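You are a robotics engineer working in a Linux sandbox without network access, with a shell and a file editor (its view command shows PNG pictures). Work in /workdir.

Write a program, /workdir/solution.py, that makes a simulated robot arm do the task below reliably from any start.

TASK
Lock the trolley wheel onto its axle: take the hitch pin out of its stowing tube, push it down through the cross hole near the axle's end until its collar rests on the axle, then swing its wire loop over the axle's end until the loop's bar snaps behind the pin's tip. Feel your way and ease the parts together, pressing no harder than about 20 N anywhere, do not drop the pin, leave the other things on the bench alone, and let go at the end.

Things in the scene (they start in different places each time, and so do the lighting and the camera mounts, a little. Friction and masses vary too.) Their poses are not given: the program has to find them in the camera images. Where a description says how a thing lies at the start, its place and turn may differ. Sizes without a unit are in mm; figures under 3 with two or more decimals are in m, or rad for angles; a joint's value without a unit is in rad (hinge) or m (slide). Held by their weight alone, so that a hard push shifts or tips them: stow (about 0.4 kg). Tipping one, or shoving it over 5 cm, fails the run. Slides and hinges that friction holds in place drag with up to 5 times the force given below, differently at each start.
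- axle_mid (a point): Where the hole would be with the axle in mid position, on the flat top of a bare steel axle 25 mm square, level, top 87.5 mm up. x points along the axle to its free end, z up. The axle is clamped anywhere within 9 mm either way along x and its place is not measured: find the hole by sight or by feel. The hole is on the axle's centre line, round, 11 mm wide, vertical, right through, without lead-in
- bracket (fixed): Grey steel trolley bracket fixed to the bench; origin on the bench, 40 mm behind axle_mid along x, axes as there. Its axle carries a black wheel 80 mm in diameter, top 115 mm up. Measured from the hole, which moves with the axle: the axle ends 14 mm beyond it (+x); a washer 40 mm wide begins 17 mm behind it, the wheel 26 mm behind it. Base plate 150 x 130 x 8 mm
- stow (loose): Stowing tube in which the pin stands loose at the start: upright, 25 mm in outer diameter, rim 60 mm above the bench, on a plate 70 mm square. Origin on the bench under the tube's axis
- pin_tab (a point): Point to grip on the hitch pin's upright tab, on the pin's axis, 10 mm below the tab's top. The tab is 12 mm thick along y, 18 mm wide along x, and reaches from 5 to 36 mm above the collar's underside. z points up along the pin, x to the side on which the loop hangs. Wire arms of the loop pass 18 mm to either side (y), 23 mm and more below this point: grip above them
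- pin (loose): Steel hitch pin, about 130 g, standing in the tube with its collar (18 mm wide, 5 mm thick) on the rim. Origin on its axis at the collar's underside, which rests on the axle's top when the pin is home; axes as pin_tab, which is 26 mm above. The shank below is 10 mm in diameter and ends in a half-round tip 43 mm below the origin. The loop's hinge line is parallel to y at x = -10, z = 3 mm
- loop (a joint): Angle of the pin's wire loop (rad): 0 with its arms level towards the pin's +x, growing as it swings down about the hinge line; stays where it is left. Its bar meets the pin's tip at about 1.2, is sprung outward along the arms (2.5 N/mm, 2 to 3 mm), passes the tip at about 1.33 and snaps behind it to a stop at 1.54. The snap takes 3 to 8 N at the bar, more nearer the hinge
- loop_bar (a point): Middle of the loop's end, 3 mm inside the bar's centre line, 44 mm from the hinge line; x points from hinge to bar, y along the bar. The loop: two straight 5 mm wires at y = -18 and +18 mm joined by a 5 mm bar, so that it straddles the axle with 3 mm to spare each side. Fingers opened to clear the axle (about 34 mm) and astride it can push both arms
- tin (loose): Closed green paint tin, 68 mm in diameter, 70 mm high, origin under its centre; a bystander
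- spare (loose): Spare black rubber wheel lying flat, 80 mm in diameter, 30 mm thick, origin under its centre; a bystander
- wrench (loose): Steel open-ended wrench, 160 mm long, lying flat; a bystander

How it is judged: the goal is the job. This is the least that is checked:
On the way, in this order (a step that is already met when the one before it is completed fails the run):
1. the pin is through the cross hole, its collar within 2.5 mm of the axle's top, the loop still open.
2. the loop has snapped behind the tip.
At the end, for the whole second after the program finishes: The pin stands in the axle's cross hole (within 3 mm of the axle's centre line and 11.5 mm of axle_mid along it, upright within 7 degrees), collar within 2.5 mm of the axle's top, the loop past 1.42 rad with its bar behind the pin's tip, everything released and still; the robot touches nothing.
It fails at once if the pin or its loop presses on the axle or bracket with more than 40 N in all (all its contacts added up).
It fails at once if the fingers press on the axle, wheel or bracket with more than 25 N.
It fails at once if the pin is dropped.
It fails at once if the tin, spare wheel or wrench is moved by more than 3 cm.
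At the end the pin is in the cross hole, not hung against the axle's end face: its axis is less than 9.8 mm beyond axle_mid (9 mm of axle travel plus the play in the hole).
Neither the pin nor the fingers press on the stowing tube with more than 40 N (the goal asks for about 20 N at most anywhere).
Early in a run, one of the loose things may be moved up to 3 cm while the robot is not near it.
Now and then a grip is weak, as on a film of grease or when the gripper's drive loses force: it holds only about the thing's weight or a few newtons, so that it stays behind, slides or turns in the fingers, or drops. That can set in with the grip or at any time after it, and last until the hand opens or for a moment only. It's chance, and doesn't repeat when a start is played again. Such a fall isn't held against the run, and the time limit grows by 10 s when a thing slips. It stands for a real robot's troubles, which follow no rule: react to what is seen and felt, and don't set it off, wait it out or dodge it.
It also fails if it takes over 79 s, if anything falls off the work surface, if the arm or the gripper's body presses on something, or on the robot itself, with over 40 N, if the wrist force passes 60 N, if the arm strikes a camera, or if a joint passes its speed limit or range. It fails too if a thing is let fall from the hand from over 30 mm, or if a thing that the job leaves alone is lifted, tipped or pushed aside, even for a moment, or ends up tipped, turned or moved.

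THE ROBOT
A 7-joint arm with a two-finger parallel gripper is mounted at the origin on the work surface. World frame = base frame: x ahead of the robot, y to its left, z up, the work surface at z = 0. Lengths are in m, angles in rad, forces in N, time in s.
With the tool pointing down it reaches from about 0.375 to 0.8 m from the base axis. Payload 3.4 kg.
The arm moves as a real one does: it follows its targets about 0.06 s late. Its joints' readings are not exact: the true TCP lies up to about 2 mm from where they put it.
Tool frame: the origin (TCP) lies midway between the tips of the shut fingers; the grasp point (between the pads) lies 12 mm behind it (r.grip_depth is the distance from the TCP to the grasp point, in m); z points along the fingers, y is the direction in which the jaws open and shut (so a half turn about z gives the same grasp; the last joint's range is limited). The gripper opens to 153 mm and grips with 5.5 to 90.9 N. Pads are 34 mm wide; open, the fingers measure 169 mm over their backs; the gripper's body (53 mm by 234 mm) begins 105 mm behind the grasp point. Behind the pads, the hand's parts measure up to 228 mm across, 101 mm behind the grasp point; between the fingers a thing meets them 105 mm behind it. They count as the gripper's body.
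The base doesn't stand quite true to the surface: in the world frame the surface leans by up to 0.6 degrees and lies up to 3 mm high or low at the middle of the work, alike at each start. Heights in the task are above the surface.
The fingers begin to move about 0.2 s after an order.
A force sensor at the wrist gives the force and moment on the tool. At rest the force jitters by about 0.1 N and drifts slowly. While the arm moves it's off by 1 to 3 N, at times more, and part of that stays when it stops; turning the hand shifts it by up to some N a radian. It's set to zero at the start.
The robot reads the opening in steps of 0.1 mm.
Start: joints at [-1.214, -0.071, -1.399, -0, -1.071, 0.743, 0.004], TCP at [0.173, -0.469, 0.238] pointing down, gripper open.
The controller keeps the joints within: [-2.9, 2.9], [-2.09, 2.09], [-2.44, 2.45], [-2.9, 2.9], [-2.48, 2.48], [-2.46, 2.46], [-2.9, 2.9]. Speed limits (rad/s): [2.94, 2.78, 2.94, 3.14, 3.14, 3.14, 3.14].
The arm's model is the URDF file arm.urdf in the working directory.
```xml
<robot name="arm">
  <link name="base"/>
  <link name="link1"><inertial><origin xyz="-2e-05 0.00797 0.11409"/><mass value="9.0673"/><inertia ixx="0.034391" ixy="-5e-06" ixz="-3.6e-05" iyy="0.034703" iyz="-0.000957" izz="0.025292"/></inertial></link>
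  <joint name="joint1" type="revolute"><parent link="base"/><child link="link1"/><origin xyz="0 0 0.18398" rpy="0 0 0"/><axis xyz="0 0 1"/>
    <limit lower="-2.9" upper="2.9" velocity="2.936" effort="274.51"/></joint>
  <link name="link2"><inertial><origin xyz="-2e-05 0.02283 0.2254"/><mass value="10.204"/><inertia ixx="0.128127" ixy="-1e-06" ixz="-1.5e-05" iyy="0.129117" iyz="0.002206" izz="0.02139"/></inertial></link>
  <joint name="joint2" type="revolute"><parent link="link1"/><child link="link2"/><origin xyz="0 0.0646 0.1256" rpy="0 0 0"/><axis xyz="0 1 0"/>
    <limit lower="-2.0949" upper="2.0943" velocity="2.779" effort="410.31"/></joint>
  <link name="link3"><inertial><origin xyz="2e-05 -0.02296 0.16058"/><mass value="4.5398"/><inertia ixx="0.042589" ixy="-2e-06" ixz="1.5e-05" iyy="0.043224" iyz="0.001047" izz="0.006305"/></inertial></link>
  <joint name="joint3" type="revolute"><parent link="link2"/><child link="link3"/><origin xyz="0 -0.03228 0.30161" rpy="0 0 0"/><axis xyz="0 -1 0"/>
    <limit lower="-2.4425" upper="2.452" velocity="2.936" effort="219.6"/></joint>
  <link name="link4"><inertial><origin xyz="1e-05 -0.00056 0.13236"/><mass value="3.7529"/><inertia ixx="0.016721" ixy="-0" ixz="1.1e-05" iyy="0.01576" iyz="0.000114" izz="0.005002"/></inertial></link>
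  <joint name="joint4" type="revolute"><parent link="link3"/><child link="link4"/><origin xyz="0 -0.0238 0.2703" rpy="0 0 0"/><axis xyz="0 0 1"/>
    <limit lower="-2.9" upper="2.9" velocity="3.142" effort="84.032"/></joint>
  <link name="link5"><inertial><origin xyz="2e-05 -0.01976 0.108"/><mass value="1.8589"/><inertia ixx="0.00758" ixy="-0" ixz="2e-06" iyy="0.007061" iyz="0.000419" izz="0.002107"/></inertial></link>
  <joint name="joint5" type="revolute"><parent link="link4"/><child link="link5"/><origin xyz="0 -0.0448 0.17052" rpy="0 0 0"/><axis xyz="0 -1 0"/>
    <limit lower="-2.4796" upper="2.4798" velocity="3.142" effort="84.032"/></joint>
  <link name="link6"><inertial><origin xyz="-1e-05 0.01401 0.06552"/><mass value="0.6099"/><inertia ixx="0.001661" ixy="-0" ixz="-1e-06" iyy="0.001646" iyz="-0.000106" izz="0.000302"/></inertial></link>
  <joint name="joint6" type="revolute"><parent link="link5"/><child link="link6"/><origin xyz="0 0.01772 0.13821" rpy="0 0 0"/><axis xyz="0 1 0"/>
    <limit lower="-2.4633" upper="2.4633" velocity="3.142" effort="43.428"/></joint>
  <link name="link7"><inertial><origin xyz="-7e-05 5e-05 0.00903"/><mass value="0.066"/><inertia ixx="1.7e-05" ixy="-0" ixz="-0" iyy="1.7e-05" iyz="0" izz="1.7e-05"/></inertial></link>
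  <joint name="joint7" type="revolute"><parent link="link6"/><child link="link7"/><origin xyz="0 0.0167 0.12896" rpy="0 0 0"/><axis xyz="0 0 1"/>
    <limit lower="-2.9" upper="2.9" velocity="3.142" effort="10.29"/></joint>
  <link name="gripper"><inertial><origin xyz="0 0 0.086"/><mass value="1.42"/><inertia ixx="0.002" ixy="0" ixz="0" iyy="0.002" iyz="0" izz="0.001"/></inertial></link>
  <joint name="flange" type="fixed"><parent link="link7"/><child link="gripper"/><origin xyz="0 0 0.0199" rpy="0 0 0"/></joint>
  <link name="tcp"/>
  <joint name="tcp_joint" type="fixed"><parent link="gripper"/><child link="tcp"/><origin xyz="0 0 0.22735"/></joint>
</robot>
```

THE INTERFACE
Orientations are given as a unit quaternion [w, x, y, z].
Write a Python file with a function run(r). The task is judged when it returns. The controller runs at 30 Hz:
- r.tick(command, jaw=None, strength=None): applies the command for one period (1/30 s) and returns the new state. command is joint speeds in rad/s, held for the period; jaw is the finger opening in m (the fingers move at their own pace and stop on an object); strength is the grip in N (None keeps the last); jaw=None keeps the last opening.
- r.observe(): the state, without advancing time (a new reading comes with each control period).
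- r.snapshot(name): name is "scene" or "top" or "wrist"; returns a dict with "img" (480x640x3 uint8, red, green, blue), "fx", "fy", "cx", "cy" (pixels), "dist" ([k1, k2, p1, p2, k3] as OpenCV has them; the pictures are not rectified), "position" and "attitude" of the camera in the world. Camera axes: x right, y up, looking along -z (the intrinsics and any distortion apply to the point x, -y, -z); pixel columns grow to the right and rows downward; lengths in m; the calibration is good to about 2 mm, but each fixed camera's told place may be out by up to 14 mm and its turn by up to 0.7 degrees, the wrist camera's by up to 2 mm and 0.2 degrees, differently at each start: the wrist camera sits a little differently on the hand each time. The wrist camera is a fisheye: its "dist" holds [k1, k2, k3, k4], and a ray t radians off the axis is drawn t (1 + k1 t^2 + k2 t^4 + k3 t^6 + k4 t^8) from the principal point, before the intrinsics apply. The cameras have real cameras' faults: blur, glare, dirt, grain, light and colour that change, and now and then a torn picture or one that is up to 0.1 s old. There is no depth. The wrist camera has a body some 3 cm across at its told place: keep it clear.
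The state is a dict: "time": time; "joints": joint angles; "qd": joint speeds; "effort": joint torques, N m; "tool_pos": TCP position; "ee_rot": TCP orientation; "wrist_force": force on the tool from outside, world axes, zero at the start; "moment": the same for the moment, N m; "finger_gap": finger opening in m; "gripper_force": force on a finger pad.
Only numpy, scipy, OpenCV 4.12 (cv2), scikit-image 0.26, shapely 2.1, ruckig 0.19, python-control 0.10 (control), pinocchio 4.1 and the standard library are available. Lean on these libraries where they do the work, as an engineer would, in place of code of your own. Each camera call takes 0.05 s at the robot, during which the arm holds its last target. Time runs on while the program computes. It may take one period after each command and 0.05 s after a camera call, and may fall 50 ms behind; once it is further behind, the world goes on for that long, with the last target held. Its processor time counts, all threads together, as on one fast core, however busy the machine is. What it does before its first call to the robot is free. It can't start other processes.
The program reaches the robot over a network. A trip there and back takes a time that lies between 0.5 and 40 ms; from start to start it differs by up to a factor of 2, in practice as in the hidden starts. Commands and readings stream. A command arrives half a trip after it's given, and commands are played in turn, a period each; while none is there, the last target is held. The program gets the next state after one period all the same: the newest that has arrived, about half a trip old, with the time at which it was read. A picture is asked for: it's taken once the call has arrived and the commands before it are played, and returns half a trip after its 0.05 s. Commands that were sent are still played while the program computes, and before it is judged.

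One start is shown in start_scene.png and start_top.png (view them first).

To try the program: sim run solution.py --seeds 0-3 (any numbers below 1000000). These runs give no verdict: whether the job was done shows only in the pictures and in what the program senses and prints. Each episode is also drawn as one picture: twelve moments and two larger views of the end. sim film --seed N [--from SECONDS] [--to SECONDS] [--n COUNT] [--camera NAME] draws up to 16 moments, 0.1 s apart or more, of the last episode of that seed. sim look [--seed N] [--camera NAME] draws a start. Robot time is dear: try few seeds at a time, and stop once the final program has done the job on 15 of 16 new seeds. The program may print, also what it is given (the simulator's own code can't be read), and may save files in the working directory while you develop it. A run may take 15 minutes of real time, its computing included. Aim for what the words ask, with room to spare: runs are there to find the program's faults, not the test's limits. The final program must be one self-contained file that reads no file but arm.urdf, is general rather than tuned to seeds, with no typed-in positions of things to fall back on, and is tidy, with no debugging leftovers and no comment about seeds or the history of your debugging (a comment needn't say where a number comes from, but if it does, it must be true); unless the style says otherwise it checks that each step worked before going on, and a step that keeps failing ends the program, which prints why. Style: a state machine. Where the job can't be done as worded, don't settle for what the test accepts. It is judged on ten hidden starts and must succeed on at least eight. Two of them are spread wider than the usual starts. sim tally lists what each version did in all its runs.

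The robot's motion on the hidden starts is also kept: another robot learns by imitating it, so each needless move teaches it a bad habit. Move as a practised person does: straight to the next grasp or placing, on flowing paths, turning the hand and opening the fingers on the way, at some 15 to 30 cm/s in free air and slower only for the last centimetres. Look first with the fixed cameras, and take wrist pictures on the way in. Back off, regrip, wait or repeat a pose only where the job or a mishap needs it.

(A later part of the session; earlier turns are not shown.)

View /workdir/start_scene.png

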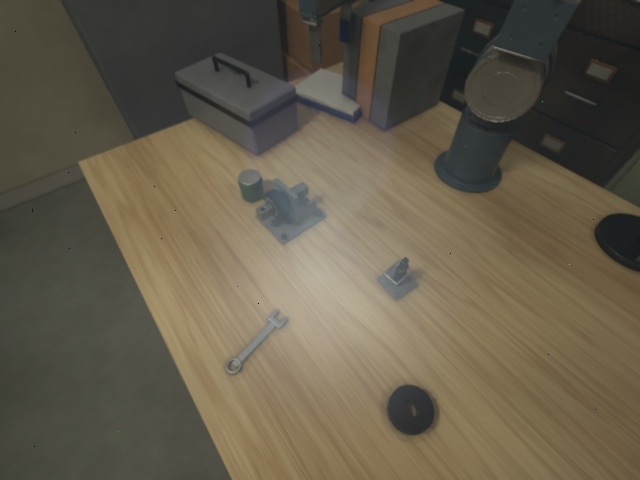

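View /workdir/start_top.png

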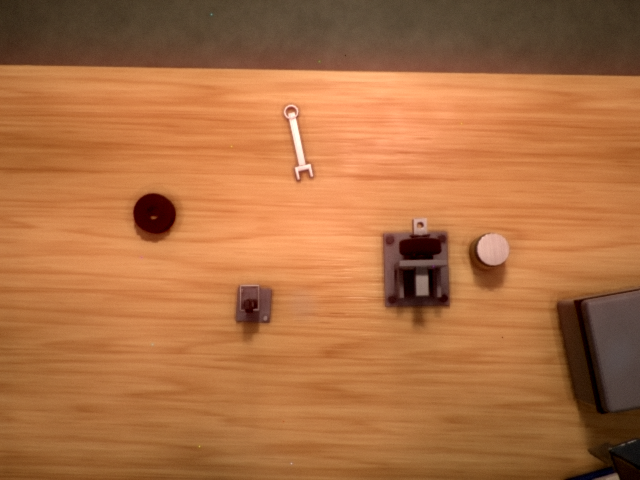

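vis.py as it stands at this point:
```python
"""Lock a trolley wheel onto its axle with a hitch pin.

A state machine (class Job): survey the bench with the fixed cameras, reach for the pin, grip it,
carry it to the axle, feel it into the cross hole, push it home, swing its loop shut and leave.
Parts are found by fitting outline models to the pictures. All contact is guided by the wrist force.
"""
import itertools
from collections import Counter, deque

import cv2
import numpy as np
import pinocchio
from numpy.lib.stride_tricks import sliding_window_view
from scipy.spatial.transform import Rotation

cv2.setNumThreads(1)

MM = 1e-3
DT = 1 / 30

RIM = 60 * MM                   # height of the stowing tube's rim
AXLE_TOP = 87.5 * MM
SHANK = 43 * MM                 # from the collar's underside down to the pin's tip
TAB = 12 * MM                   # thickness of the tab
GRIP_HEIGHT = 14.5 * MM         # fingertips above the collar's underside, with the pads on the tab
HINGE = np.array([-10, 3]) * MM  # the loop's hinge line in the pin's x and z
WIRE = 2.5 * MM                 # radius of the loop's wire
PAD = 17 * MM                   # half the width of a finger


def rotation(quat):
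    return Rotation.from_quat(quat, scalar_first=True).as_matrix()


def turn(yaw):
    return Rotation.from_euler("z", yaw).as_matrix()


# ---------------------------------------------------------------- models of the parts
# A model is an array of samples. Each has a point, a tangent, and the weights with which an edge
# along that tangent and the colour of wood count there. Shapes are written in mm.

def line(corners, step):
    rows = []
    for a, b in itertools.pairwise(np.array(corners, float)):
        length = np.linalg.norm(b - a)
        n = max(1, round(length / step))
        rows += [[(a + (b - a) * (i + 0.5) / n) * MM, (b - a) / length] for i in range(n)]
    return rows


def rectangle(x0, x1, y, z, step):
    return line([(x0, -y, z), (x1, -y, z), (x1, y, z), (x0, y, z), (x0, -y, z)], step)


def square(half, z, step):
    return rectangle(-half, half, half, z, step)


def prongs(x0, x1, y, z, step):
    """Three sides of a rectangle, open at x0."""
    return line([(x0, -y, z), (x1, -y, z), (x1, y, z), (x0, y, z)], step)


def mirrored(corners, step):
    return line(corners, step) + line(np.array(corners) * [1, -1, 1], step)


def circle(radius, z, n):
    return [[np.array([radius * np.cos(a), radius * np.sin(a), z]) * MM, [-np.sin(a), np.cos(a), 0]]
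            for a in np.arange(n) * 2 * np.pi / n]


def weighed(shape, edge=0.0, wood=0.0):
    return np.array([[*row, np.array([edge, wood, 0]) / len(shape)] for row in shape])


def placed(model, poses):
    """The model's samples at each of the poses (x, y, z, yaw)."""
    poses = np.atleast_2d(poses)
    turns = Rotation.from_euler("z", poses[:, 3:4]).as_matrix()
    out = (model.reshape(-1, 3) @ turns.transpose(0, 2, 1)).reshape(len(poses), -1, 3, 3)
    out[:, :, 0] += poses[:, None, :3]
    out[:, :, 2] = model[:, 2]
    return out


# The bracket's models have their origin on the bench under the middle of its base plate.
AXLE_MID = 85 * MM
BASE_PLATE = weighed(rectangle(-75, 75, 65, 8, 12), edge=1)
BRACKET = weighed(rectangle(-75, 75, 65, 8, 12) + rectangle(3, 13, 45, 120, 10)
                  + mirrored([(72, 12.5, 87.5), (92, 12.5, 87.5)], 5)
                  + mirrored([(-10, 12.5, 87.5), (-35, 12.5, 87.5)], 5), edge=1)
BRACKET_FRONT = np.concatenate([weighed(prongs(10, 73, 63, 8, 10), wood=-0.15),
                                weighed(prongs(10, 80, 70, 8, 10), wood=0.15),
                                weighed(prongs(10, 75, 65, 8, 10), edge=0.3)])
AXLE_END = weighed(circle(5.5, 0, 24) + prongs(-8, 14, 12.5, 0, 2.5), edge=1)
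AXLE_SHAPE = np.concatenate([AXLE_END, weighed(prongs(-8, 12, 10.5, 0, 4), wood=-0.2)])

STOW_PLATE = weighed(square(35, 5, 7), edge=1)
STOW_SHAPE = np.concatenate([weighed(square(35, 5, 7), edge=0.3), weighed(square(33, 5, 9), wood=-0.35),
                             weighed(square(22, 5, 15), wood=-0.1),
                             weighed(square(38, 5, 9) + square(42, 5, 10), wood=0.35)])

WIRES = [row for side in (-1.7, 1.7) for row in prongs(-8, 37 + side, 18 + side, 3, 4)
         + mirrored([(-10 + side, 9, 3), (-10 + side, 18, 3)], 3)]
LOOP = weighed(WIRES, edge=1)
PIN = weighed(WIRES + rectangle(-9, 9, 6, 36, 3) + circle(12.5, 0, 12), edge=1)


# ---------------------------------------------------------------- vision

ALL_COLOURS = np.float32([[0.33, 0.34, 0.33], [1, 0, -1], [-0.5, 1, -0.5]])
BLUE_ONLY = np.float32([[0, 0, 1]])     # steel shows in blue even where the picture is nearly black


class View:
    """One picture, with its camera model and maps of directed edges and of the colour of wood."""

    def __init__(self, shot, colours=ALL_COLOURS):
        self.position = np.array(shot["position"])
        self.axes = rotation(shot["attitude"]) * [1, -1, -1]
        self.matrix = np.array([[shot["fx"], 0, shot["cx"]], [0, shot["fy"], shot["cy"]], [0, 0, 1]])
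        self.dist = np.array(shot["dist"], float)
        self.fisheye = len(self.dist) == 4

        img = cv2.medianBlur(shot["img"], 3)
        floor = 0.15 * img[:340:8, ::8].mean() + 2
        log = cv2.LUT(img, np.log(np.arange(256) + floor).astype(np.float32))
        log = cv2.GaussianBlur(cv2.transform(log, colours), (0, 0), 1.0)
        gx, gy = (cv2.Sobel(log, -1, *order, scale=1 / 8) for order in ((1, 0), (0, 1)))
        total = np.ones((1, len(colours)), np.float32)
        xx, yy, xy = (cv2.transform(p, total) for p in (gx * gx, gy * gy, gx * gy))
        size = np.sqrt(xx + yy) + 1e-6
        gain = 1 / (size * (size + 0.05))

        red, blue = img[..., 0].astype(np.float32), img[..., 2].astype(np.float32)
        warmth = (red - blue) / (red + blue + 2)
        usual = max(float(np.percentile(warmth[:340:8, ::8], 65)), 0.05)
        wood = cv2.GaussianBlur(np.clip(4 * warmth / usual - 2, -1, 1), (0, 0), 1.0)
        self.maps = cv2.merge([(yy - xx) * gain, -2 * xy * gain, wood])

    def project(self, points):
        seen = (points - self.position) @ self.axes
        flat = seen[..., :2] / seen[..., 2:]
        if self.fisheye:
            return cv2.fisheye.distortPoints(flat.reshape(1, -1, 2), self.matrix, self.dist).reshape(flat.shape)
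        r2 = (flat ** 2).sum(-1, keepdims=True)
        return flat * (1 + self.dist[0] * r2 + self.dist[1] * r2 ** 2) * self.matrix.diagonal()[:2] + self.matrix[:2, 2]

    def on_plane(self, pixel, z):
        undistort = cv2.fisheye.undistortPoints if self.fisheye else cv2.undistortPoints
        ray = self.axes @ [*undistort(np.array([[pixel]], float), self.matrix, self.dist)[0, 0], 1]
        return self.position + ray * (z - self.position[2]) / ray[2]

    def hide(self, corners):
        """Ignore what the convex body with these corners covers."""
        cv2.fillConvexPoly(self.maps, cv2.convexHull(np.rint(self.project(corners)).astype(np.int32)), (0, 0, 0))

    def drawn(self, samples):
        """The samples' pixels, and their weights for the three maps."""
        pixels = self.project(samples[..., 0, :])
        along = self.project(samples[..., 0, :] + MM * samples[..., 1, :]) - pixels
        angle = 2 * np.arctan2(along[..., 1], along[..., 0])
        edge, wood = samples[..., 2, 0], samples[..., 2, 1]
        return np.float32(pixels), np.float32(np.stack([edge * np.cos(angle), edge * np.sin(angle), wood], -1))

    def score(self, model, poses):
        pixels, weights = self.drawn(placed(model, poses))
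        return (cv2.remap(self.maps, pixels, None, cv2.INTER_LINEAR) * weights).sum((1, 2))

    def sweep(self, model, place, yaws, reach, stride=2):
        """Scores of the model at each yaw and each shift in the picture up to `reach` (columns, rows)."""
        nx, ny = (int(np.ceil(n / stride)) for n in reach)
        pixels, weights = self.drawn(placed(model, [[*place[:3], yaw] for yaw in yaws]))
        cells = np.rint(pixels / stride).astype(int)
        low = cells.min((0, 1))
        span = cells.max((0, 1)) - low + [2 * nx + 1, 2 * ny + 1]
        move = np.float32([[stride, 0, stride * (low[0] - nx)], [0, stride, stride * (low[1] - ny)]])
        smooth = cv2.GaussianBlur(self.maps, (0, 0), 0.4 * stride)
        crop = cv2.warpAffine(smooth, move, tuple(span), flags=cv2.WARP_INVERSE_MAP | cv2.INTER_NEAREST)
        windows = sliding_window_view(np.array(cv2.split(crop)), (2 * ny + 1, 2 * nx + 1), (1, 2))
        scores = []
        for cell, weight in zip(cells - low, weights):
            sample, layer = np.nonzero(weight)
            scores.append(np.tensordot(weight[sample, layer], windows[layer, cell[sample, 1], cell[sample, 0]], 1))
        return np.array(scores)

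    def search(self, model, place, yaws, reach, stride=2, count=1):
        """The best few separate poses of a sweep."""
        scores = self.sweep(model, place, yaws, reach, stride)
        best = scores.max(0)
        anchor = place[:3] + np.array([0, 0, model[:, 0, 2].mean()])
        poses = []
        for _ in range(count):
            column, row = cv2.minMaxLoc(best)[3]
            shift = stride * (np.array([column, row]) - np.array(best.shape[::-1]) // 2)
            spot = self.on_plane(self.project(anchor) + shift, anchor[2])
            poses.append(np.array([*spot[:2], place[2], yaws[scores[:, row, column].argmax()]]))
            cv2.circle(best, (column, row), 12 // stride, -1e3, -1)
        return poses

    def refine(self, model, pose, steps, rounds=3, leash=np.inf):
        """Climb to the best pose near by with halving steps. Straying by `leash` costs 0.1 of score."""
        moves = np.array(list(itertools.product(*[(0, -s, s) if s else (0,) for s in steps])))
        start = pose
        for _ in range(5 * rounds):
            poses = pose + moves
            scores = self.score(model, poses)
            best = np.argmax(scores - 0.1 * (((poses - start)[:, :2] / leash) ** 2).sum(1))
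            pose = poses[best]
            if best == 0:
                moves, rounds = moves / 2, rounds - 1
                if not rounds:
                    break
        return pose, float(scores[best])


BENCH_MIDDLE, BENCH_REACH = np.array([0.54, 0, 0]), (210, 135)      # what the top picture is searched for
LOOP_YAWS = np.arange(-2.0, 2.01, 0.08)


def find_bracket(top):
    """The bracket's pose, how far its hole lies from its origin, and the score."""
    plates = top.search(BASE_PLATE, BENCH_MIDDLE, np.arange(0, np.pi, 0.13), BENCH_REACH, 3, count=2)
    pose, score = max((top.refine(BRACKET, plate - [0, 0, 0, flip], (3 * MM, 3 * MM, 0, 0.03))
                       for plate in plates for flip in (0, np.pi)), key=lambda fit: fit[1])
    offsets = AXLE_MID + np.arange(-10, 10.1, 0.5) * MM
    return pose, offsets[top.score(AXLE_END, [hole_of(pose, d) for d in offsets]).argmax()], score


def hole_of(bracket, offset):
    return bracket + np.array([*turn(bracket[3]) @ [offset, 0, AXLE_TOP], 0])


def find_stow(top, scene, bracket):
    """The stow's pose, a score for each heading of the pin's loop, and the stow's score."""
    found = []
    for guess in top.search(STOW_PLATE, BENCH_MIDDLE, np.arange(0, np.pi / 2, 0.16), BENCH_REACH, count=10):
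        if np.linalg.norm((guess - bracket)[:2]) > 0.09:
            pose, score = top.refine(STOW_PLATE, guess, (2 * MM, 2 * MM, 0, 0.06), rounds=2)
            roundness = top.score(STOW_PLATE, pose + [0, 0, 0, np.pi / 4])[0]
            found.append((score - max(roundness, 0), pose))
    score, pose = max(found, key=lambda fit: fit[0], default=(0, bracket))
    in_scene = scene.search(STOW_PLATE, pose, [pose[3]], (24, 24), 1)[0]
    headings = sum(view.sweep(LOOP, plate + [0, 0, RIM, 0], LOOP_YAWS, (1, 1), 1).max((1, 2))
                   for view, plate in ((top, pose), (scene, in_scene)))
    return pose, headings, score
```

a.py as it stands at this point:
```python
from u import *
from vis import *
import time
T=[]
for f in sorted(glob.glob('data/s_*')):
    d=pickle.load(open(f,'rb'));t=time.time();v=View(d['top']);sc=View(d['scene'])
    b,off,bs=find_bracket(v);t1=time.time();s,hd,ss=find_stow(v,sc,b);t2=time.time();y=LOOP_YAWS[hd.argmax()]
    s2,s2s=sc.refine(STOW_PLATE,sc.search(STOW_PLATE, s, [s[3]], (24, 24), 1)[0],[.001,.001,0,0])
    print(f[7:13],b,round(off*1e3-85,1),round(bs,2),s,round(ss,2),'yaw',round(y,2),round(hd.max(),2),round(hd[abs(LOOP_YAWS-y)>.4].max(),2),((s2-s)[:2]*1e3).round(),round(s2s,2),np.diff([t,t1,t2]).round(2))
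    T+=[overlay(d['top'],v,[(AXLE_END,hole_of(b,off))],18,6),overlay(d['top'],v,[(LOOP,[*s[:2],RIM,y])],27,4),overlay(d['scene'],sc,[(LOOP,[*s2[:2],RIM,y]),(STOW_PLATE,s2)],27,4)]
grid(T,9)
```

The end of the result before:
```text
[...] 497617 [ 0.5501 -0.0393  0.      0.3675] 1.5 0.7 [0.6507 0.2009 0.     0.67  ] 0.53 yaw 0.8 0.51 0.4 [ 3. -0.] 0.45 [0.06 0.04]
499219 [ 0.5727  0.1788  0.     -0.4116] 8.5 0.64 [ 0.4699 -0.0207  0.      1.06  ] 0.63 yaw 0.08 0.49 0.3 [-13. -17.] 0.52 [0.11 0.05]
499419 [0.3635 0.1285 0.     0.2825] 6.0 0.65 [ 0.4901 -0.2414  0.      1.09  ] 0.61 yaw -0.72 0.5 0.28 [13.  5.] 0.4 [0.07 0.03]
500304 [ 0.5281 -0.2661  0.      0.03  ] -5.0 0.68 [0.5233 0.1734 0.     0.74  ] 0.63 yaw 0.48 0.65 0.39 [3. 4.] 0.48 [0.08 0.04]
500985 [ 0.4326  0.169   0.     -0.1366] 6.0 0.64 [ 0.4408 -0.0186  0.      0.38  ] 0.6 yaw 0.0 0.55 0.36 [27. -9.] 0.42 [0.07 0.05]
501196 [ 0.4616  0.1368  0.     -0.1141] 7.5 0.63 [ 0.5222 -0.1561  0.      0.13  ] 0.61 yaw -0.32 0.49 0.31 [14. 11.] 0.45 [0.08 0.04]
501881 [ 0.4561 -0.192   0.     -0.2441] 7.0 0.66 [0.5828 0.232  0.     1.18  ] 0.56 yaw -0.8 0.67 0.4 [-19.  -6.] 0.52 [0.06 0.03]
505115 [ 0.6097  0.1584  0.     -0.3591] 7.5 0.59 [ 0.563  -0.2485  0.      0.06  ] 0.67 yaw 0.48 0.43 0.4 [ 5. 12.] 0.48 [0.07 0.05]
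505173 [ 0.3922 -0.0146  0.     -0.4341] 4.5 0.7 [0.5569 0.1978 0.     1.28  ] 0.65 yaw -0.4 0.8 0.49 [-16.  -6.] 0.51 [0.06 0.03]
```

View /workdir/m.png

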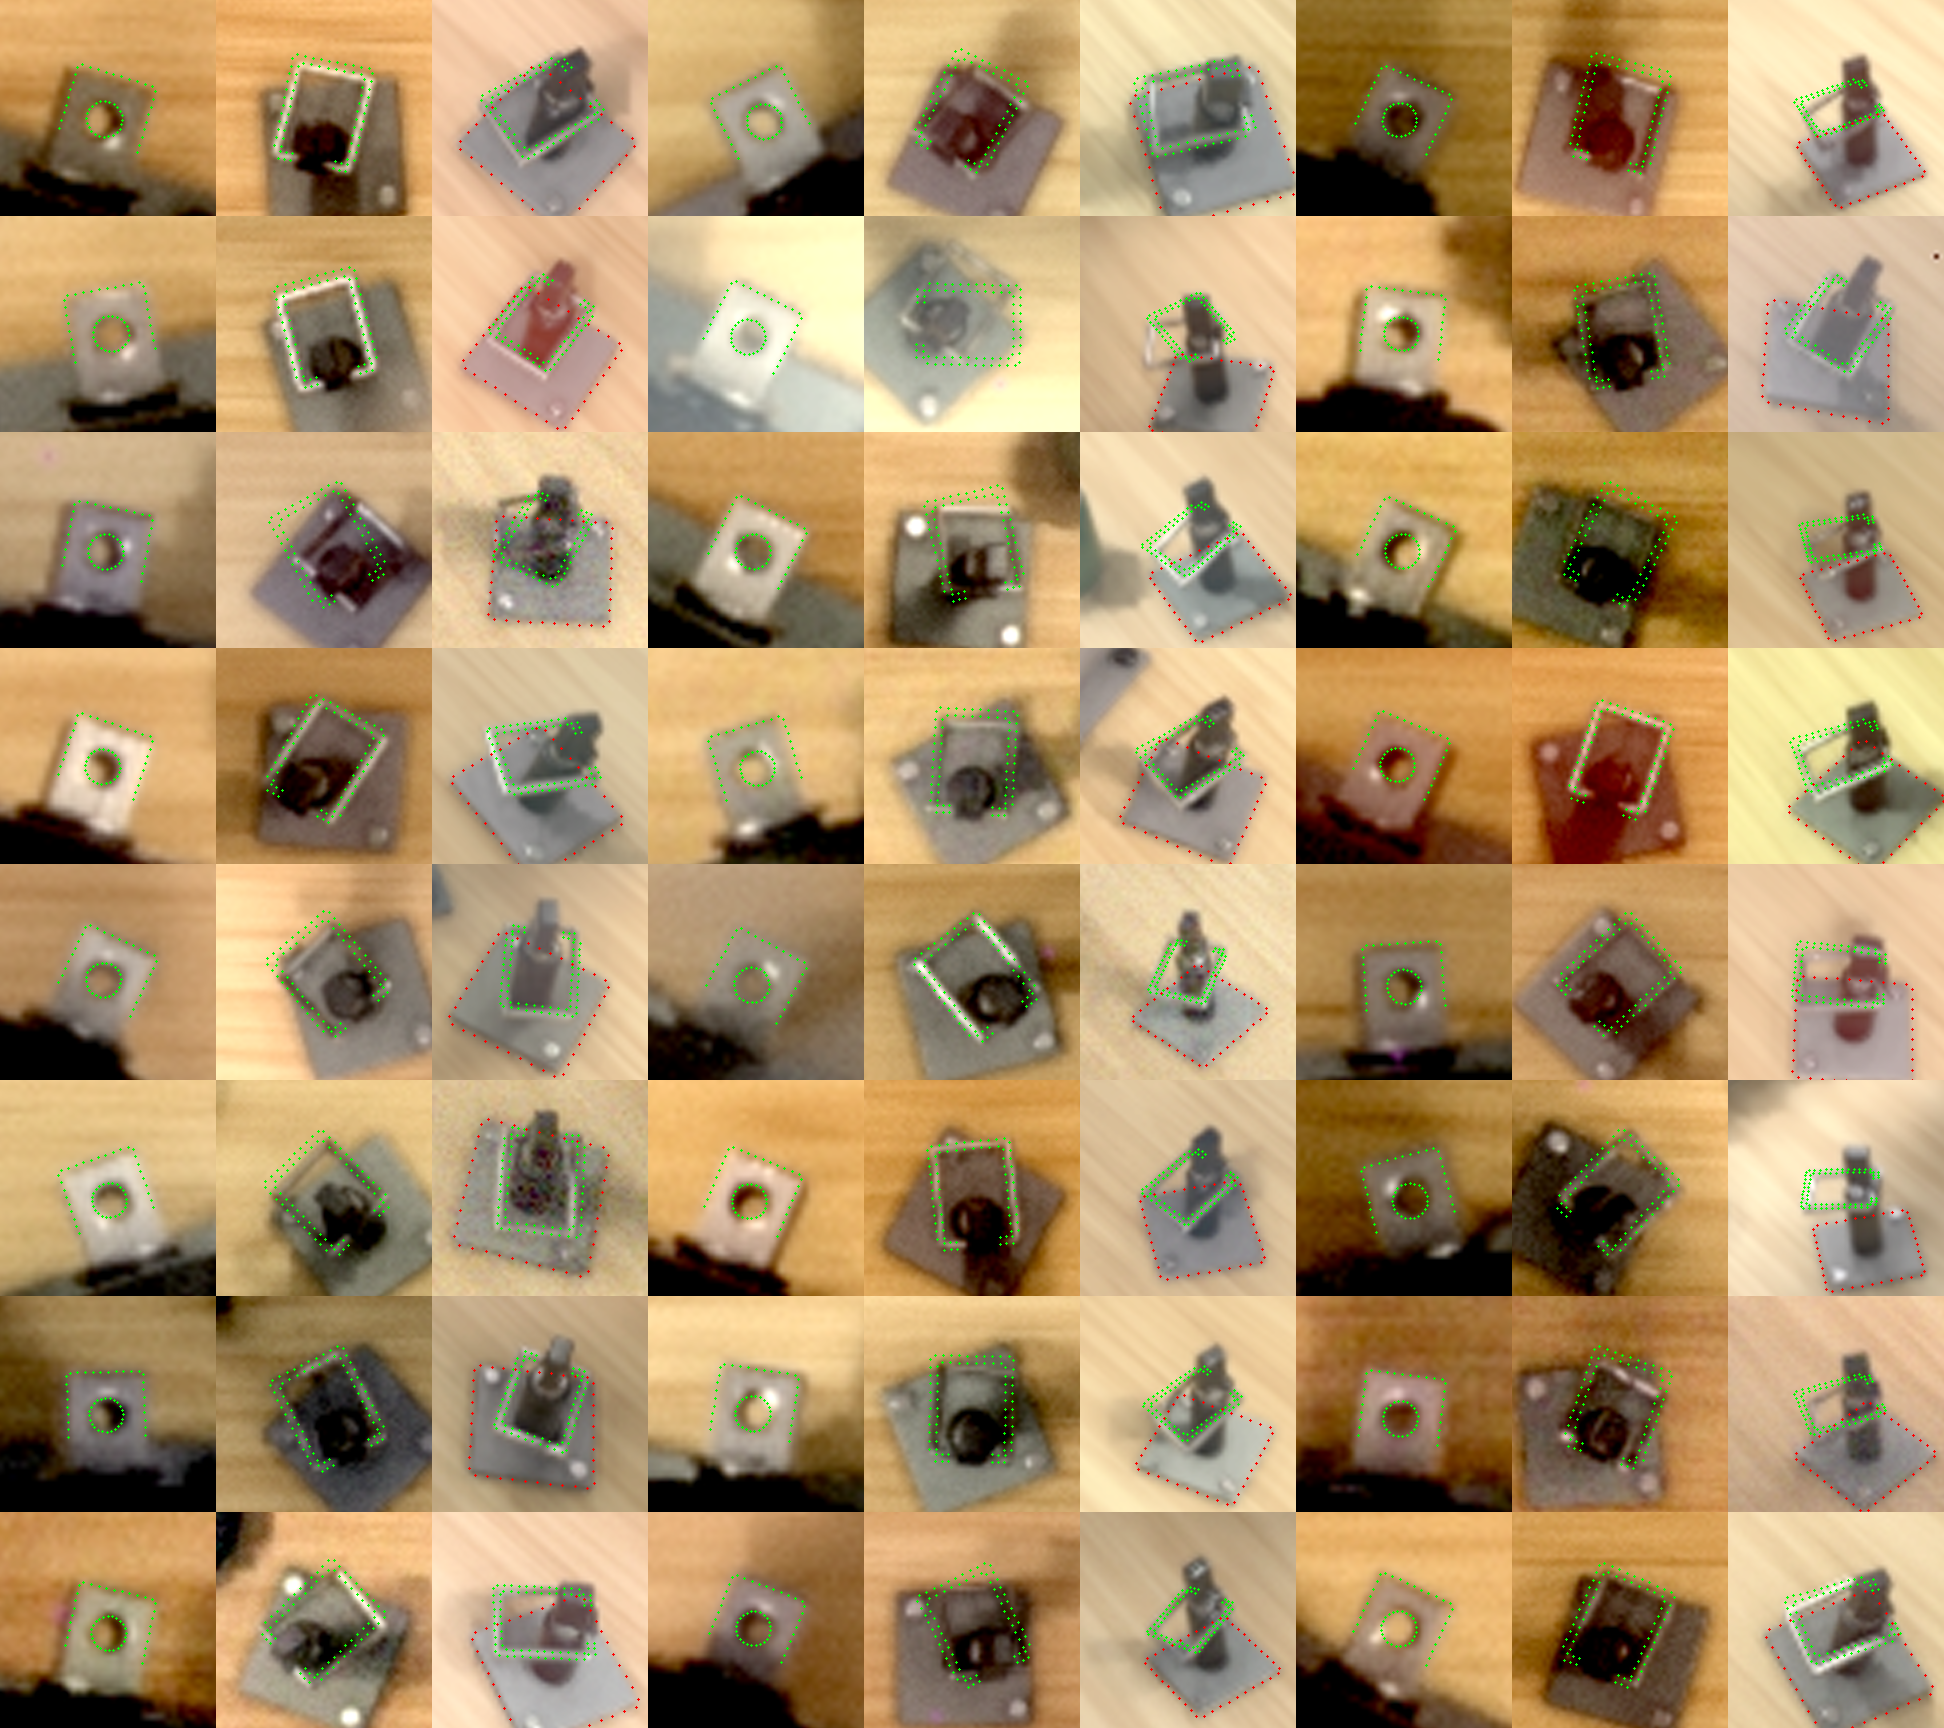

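```bash
cd /workdir; python - <<'E'
s=open('vis.py').read()
a=s.index('WIRES = [');b=s.index('# ---------------------------------------------------------------- vision')
s=s[:a]+'''
def wires(droop):
    """Both flanks of the loop's wires, swung down by `droop`."""
    rows = []
    for side in (-1.7, 1.7):
        bar = (-10 + 47 * np.cos(droop) + side, 18 + side, 3 - 47 * np.sin(droop))
        rows += mirrored([(-8, 18 + side, 3), bar, (bar[0], 0, bar[2])], 4.5)
        rows += mirrored([(-10 + side, 9, 3), (-10 + side, 18, 3)], 3)
    return rows


DROOPS = np.arange(-0.1, 0.61, 0.1)
LOOPS = [weighed(wires(droop), edge=1) for droop in DROOPS]
PINS = [weighed(wires(droop) + rectangle(-9, 9, 6, 36, 3) + circle(12.5, 0, 12), edge=1) for droop in DROOPS]


'''+s[b:]
s=s.replace('''        smooth = cv2.GaussianBlur(self.maps, (0, 0), 0.4 * stride)
''','''        smooth = cv2.GaussianBlur(self.maps, (0, 0), 0.4 * stride) if stride > 1 else self.maps
''')
s=s.replace('''    headings = sum(view.sweep(LOOP, plate + [0, 0, RIM, 0], LOOP_YAWS, (1, 1), 1).max((1, 2))
                   for view, plate in ((top, pose), (scene, in_scene)))
''','''    in_scene = scene.refine(STOW_PLATE, in_scene, (MM, MM, 0, 0), rounds=1)[0]
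    headings = sum(np.array([view.sweep(loop, plate + [0, 0, RIM, 0], LOOP_YAWS, (1, 1), 1).max((1, 2)) for loop in LOOPS])
                   for view, plate in ((top, pose), (scene, in_scene)))
''').replace('AXLE_MID = 85','AXLE_MID = 88').replace('np.arange(-10, 10.1, 0.5)','np.arange(-11, 11.1, 0.5)')
open('vis.py','w').write(s)
s=open('a.py').read()
s=s.replace("y=LOOP_YAWS[hd.argmax()]","k=hd.max(1).argmax();hd=hd.max(0);y=LOOP_YAWS[hd.argmax()];LOOP=LOOPS[k];B.append((v,b,off))").replace("'yaw',","'dr',DROOPS[k].round(1),'yaw',").replace("T=[]","T=[];B=[]").replace('-85','-88')
s+='''
B=[(v,v.refine(BASE_PLATE,b,(.002,.002,0,.01))[0],o) for v,b,o in B]
def ev(shape): m=weighed(shape,edge=1);return np.mean([v.score(m,b)[0] for v,b,o in B])
for z in (110,115,120,125,130): print(z,[round(ev(line([(x,-45,z),(x,45,z)],8)),2) for x in range(-2,20)],[round(ev(mirrored([(5,y,z),(13,y,z)],3)),2) for y in range(40,52,2)])
print([round(ev(rectangle(-75-d,75+d,65+d,8,10)),2) for d in range(-3,4)])
'''
open('a.py','w').write(s)
E
OMP_NUM_THREADS=1 python a.py | sed 's/np.float[0-9]*//g'
```

View /workdir/m.png

```text
458169 [ 0.3394 -0.1749  0.     -0.2741] -0.5 0.68 [0.5355 0.1671 0.     0.13  ] 0.53 dr 0.4 yaw -0.16 0.82 0.47 [-8. 11.] 0.48 [0.11 0.08]
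463473 [ 0.4793 -0.0811  0.      0.445 ] -5.5 0.69 [0.624  0.1978 0.     1.12  ] 0.63 dr 0.5 yaw -0.72 0.77 0.57 [ 20. -14.] 0.51 [0.09 0.08]
466169 [ 0.6159  0.1581  0.     -0.4191] 6.0 0.61 [ 0.456  -0.1405  0.      1.34  ] 0.54 dr 0.6 yaw -0.32 0.7 0.44 [ 2. -8.] 0.47 [0.07 0.08]
466664 [ 0.3708 -0.0634  0.      0.16  ] -4.5 0.67 [0.5219 0.1336 0.     0.26  ] 0.43 dr 0.2 yaw 0.32 0.89 0.51 [-11.  14.] 0.42 [0.07 0.08]
470314 [ 0.3547  0.1227  0.     -0.4641] -8.0 0.51 [ 0.5669 -0.1726  0.      0.74  ] 0.54 dr 0.4 yaw 0.88 0.38 0.35 [14. -3.] 0.5 [0.07 0.08]
472711 [ 0.549  -0.266   0.     -0.1516] 7.0 0.53 [0.4181 0.1784 0.     0.67  ] 0.58 dr 0.4 yaw 0.24 0.59 0.5 [22. 25.] 0.44 [0.06 0.08]
477516 [ 0.4133 -0.2067  0.     -0.2291] 4.5 0.66 [0.5995 0.0442 0.     0.89  ] 0.62 dr 0.5 yaw -0.72 0.6 0.44 [ 5. -2.] 0.49 [0.07 0.09]
479508 [ 0.3963  0.1303  0.     -0.4491] -9.0 0.71 [ 0.6003 -0.2195  0.      1.5   ] 0.6 dr 0.6 yaw 0.08 0.56 0.37 [-3.  7.] 0.51 [0.08 0.08]
482006 [ 0.5093  0.2302  0.     -0.4116] -2.0 0.63 [ 0.4486 -0.1947  0.      1.25  ] 0.55 dr 0.3 yaw -0.48 0.64 0.51 [-8. 24.] 0.5 [0.07 0.08]
482960 [ 0.5258 -0.2071  0.     -0.3341] -1.5 0.69 [0.4306 0.2543 0.     1.47  ] 0.61 dr 0.0 yaw -0.64 0.72 0.45 [ 5. -5.] 0.4 [0.07 0.1 ]
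483112 [ 0.5052 -0.0433  0.      0.26  ] 7.0 0.59 [0.4738 0.0976 0.     0.45  ] 0.53 dr 0.3 yaw -0.16 0.65 0.39 [-18.   2.] 0.49 [0.06 0.08]
489313 [ 0.5313  0.2455  0.     -0.3966] -4.0 0.72 [ 0.5961 -0.0375  0.      0.22  ] 0.57 dr 0.3 yaw -0.32 0.83 0.39 [-2. 17.] 0.52 [0.07 0.09]
490490 [ 0.558  -0.0246  0.     -0.4266] 6.0 0.58 [0.5267 0.136  0.     0.35  ] 0.56 dr 0.1 yaw 0.8 0.65 0.43 [4. 4.] 0.45 [0.07 0.09]
490779 [ 0.5083  0.1007  0.     -0.5041] 2.0 0.59 [ 0.5305 -0.1912  0.      0.22  ] 0.55 dr 0.0 yaw 0.64 0.62 0.38 [-17.  -6.] 0.44 [0.07 0.08]
494100 [ 0.4661 -0.2081  0.      0.085 ] 4.0 0.7 [0.531  0.0797 0.     0.8   ] 0.52 dr 0.1 yaw -0.8 0.63 0.55 [ 2. 14.] 0.51 [0.06 0.09]
497617 [ 0.5501 -0.0393  0.      0.3675] -1.5 0.7 [0.6507 0.2009 0.     0.67  ] 0.53 dr 0.4 yaw 0.8 0.55 0.46 [ 3. -0.] 0.45 [0.07 0.09]
499219 [ 0.5727  0.1788  0.     -0.4116] 5.5 0.64 [ 0.4699 -0.0207  0.      1.06  ] 0.63 dr 0.3 yaw 0.08 0.5 0.46 [-13. -17.] 0.52 [0.08 0.09]
499419 [0.3635 0.1285 0.     0.2825] 3.0 0.65 [ 0.4901 -0.2414  0.      1.09  ] 0.61 dr 0.0 yaw -0.72 0.51 0.39 [13.  5.] 0.4 [0.07 0.11]
500304 [ 0.5281 -0.2661  0.      0.03  ] -8.0 0.68 [0.5233 0.1734 0.     0.74  ] 0.63 dr 0.1 yaw 0.48 0.69 0.49 [3. 4.] 0.48 [0.06 0.09]
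500985 [ 0.4326  0.169   0.     -0.1366] 3.0 0.64 [ 0.4408 -0.0186  0.      0.38  ] 0.6 dr 0.5 yaw 0.0 0.65 0.59 [27. -9.] 0.42 [0.1  0.12]
501196 [ 0.4616  0.1368  0.     -0.1141] 4.5 0.63 [ 0.5222 -0.1561  0.      0.13  ] 0.61 dr 0.4 yaw -0.48 0.65 0.44 [14. 11.] 0.45 [0.08 0.08]
501881 [ 0.4561 -0.192   0.     -0.2441] 4.0 0.66 [0.5828 0.232  0.     1.18  ] 0.56 dr 0.3 yaw -0.88 0.72 0.43 [-19.  -6.] 0.52 [0.07 0.09]
505115 [ 0.6097  0.1584  0.     -0.3591] 4.5 0.59 [ 0.563  -0.2485  0.      0.06  ] 0.67 dr 0.3 yaw 0.24 0.53 0.43 [ 5. 12.] 0.48 [0.08 0.1 ]
505173 [ 0.3922 -0.0146  0.     -0.4341] 1.5 0.7 [0.5569 0.1978 0.     1.28  ] 0.65 dr 0.1 yaw -0.48 0.85 0.57 [-16.  -6.] 0.51 [0.08 0.1 ]
110 [(0.38), (0.47), (0.52), (0.53), (0.5), (0.44), (0.38), (0.37), (0.41), (0.47), (0.53), (0.59), (0.63), (0.65), (0.62), (0.56), (0.46), (0.34), (0.23), (0.15), (0.1), (0.07)] [(-0.2), (0.01), (0.17), (0.24), (0.22), (0.18)]
115 [(0.35), (0.44), (0.5), (0.51), (0.49), (0.43), (0.38), (0.38), (0.41), (0.47), (0.53), (0.58), (0.62), (0.62), (0.6), (0.53), (0.44), (0.33), (0.24), (0.16), (0.1), (0.07)] [(-0.18), (0.04), (0.19), (0.25), (0.21), (0.15)]
120 [(0.32), (0.41), (0.47), (0.49), (0.47), (0.43), (0.39), (0.38), (0.41), (0.47), (0.52), (0.57), (0.6), (0.6), (0.57), (0.51), (0.43), (0.33), (0.24), (0.17), (0.11), (0.07)] [(-0.15), (0.05), (0.18), (0.23), (0.19), (0.13)]
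125 [(0.3), (0.38), (0.44), (0.46), (0.46), (0.44), (0.4), (0.38), (0.41), (0.47), (0.52), (0.56), (0.58), (0.57), (0.54), (0.49), (0.42), (0.33), (0.24), (0.17), (0.12), (0.08)] [(-0.12), (0.05), (0.17), (0.2), (0.17), (0.13)]
130 [(0.27), (0.35), (0.4), (0.43), (0.44), (0.43), (0.41), (0.39), (0.41), (0.47), (0.51), (0.54), (0.56), (0.55), (0.51), (0.47), (0.4), (0.32), (0.24), (0.18), (0.13), (0.09)] [(-0.09), (0.04), (0.13), (0.15), (0.15), (0.14)]
[(0.59), (0.63), (0.65), (0.66), (0.65), (0.63), (0.6)]
```

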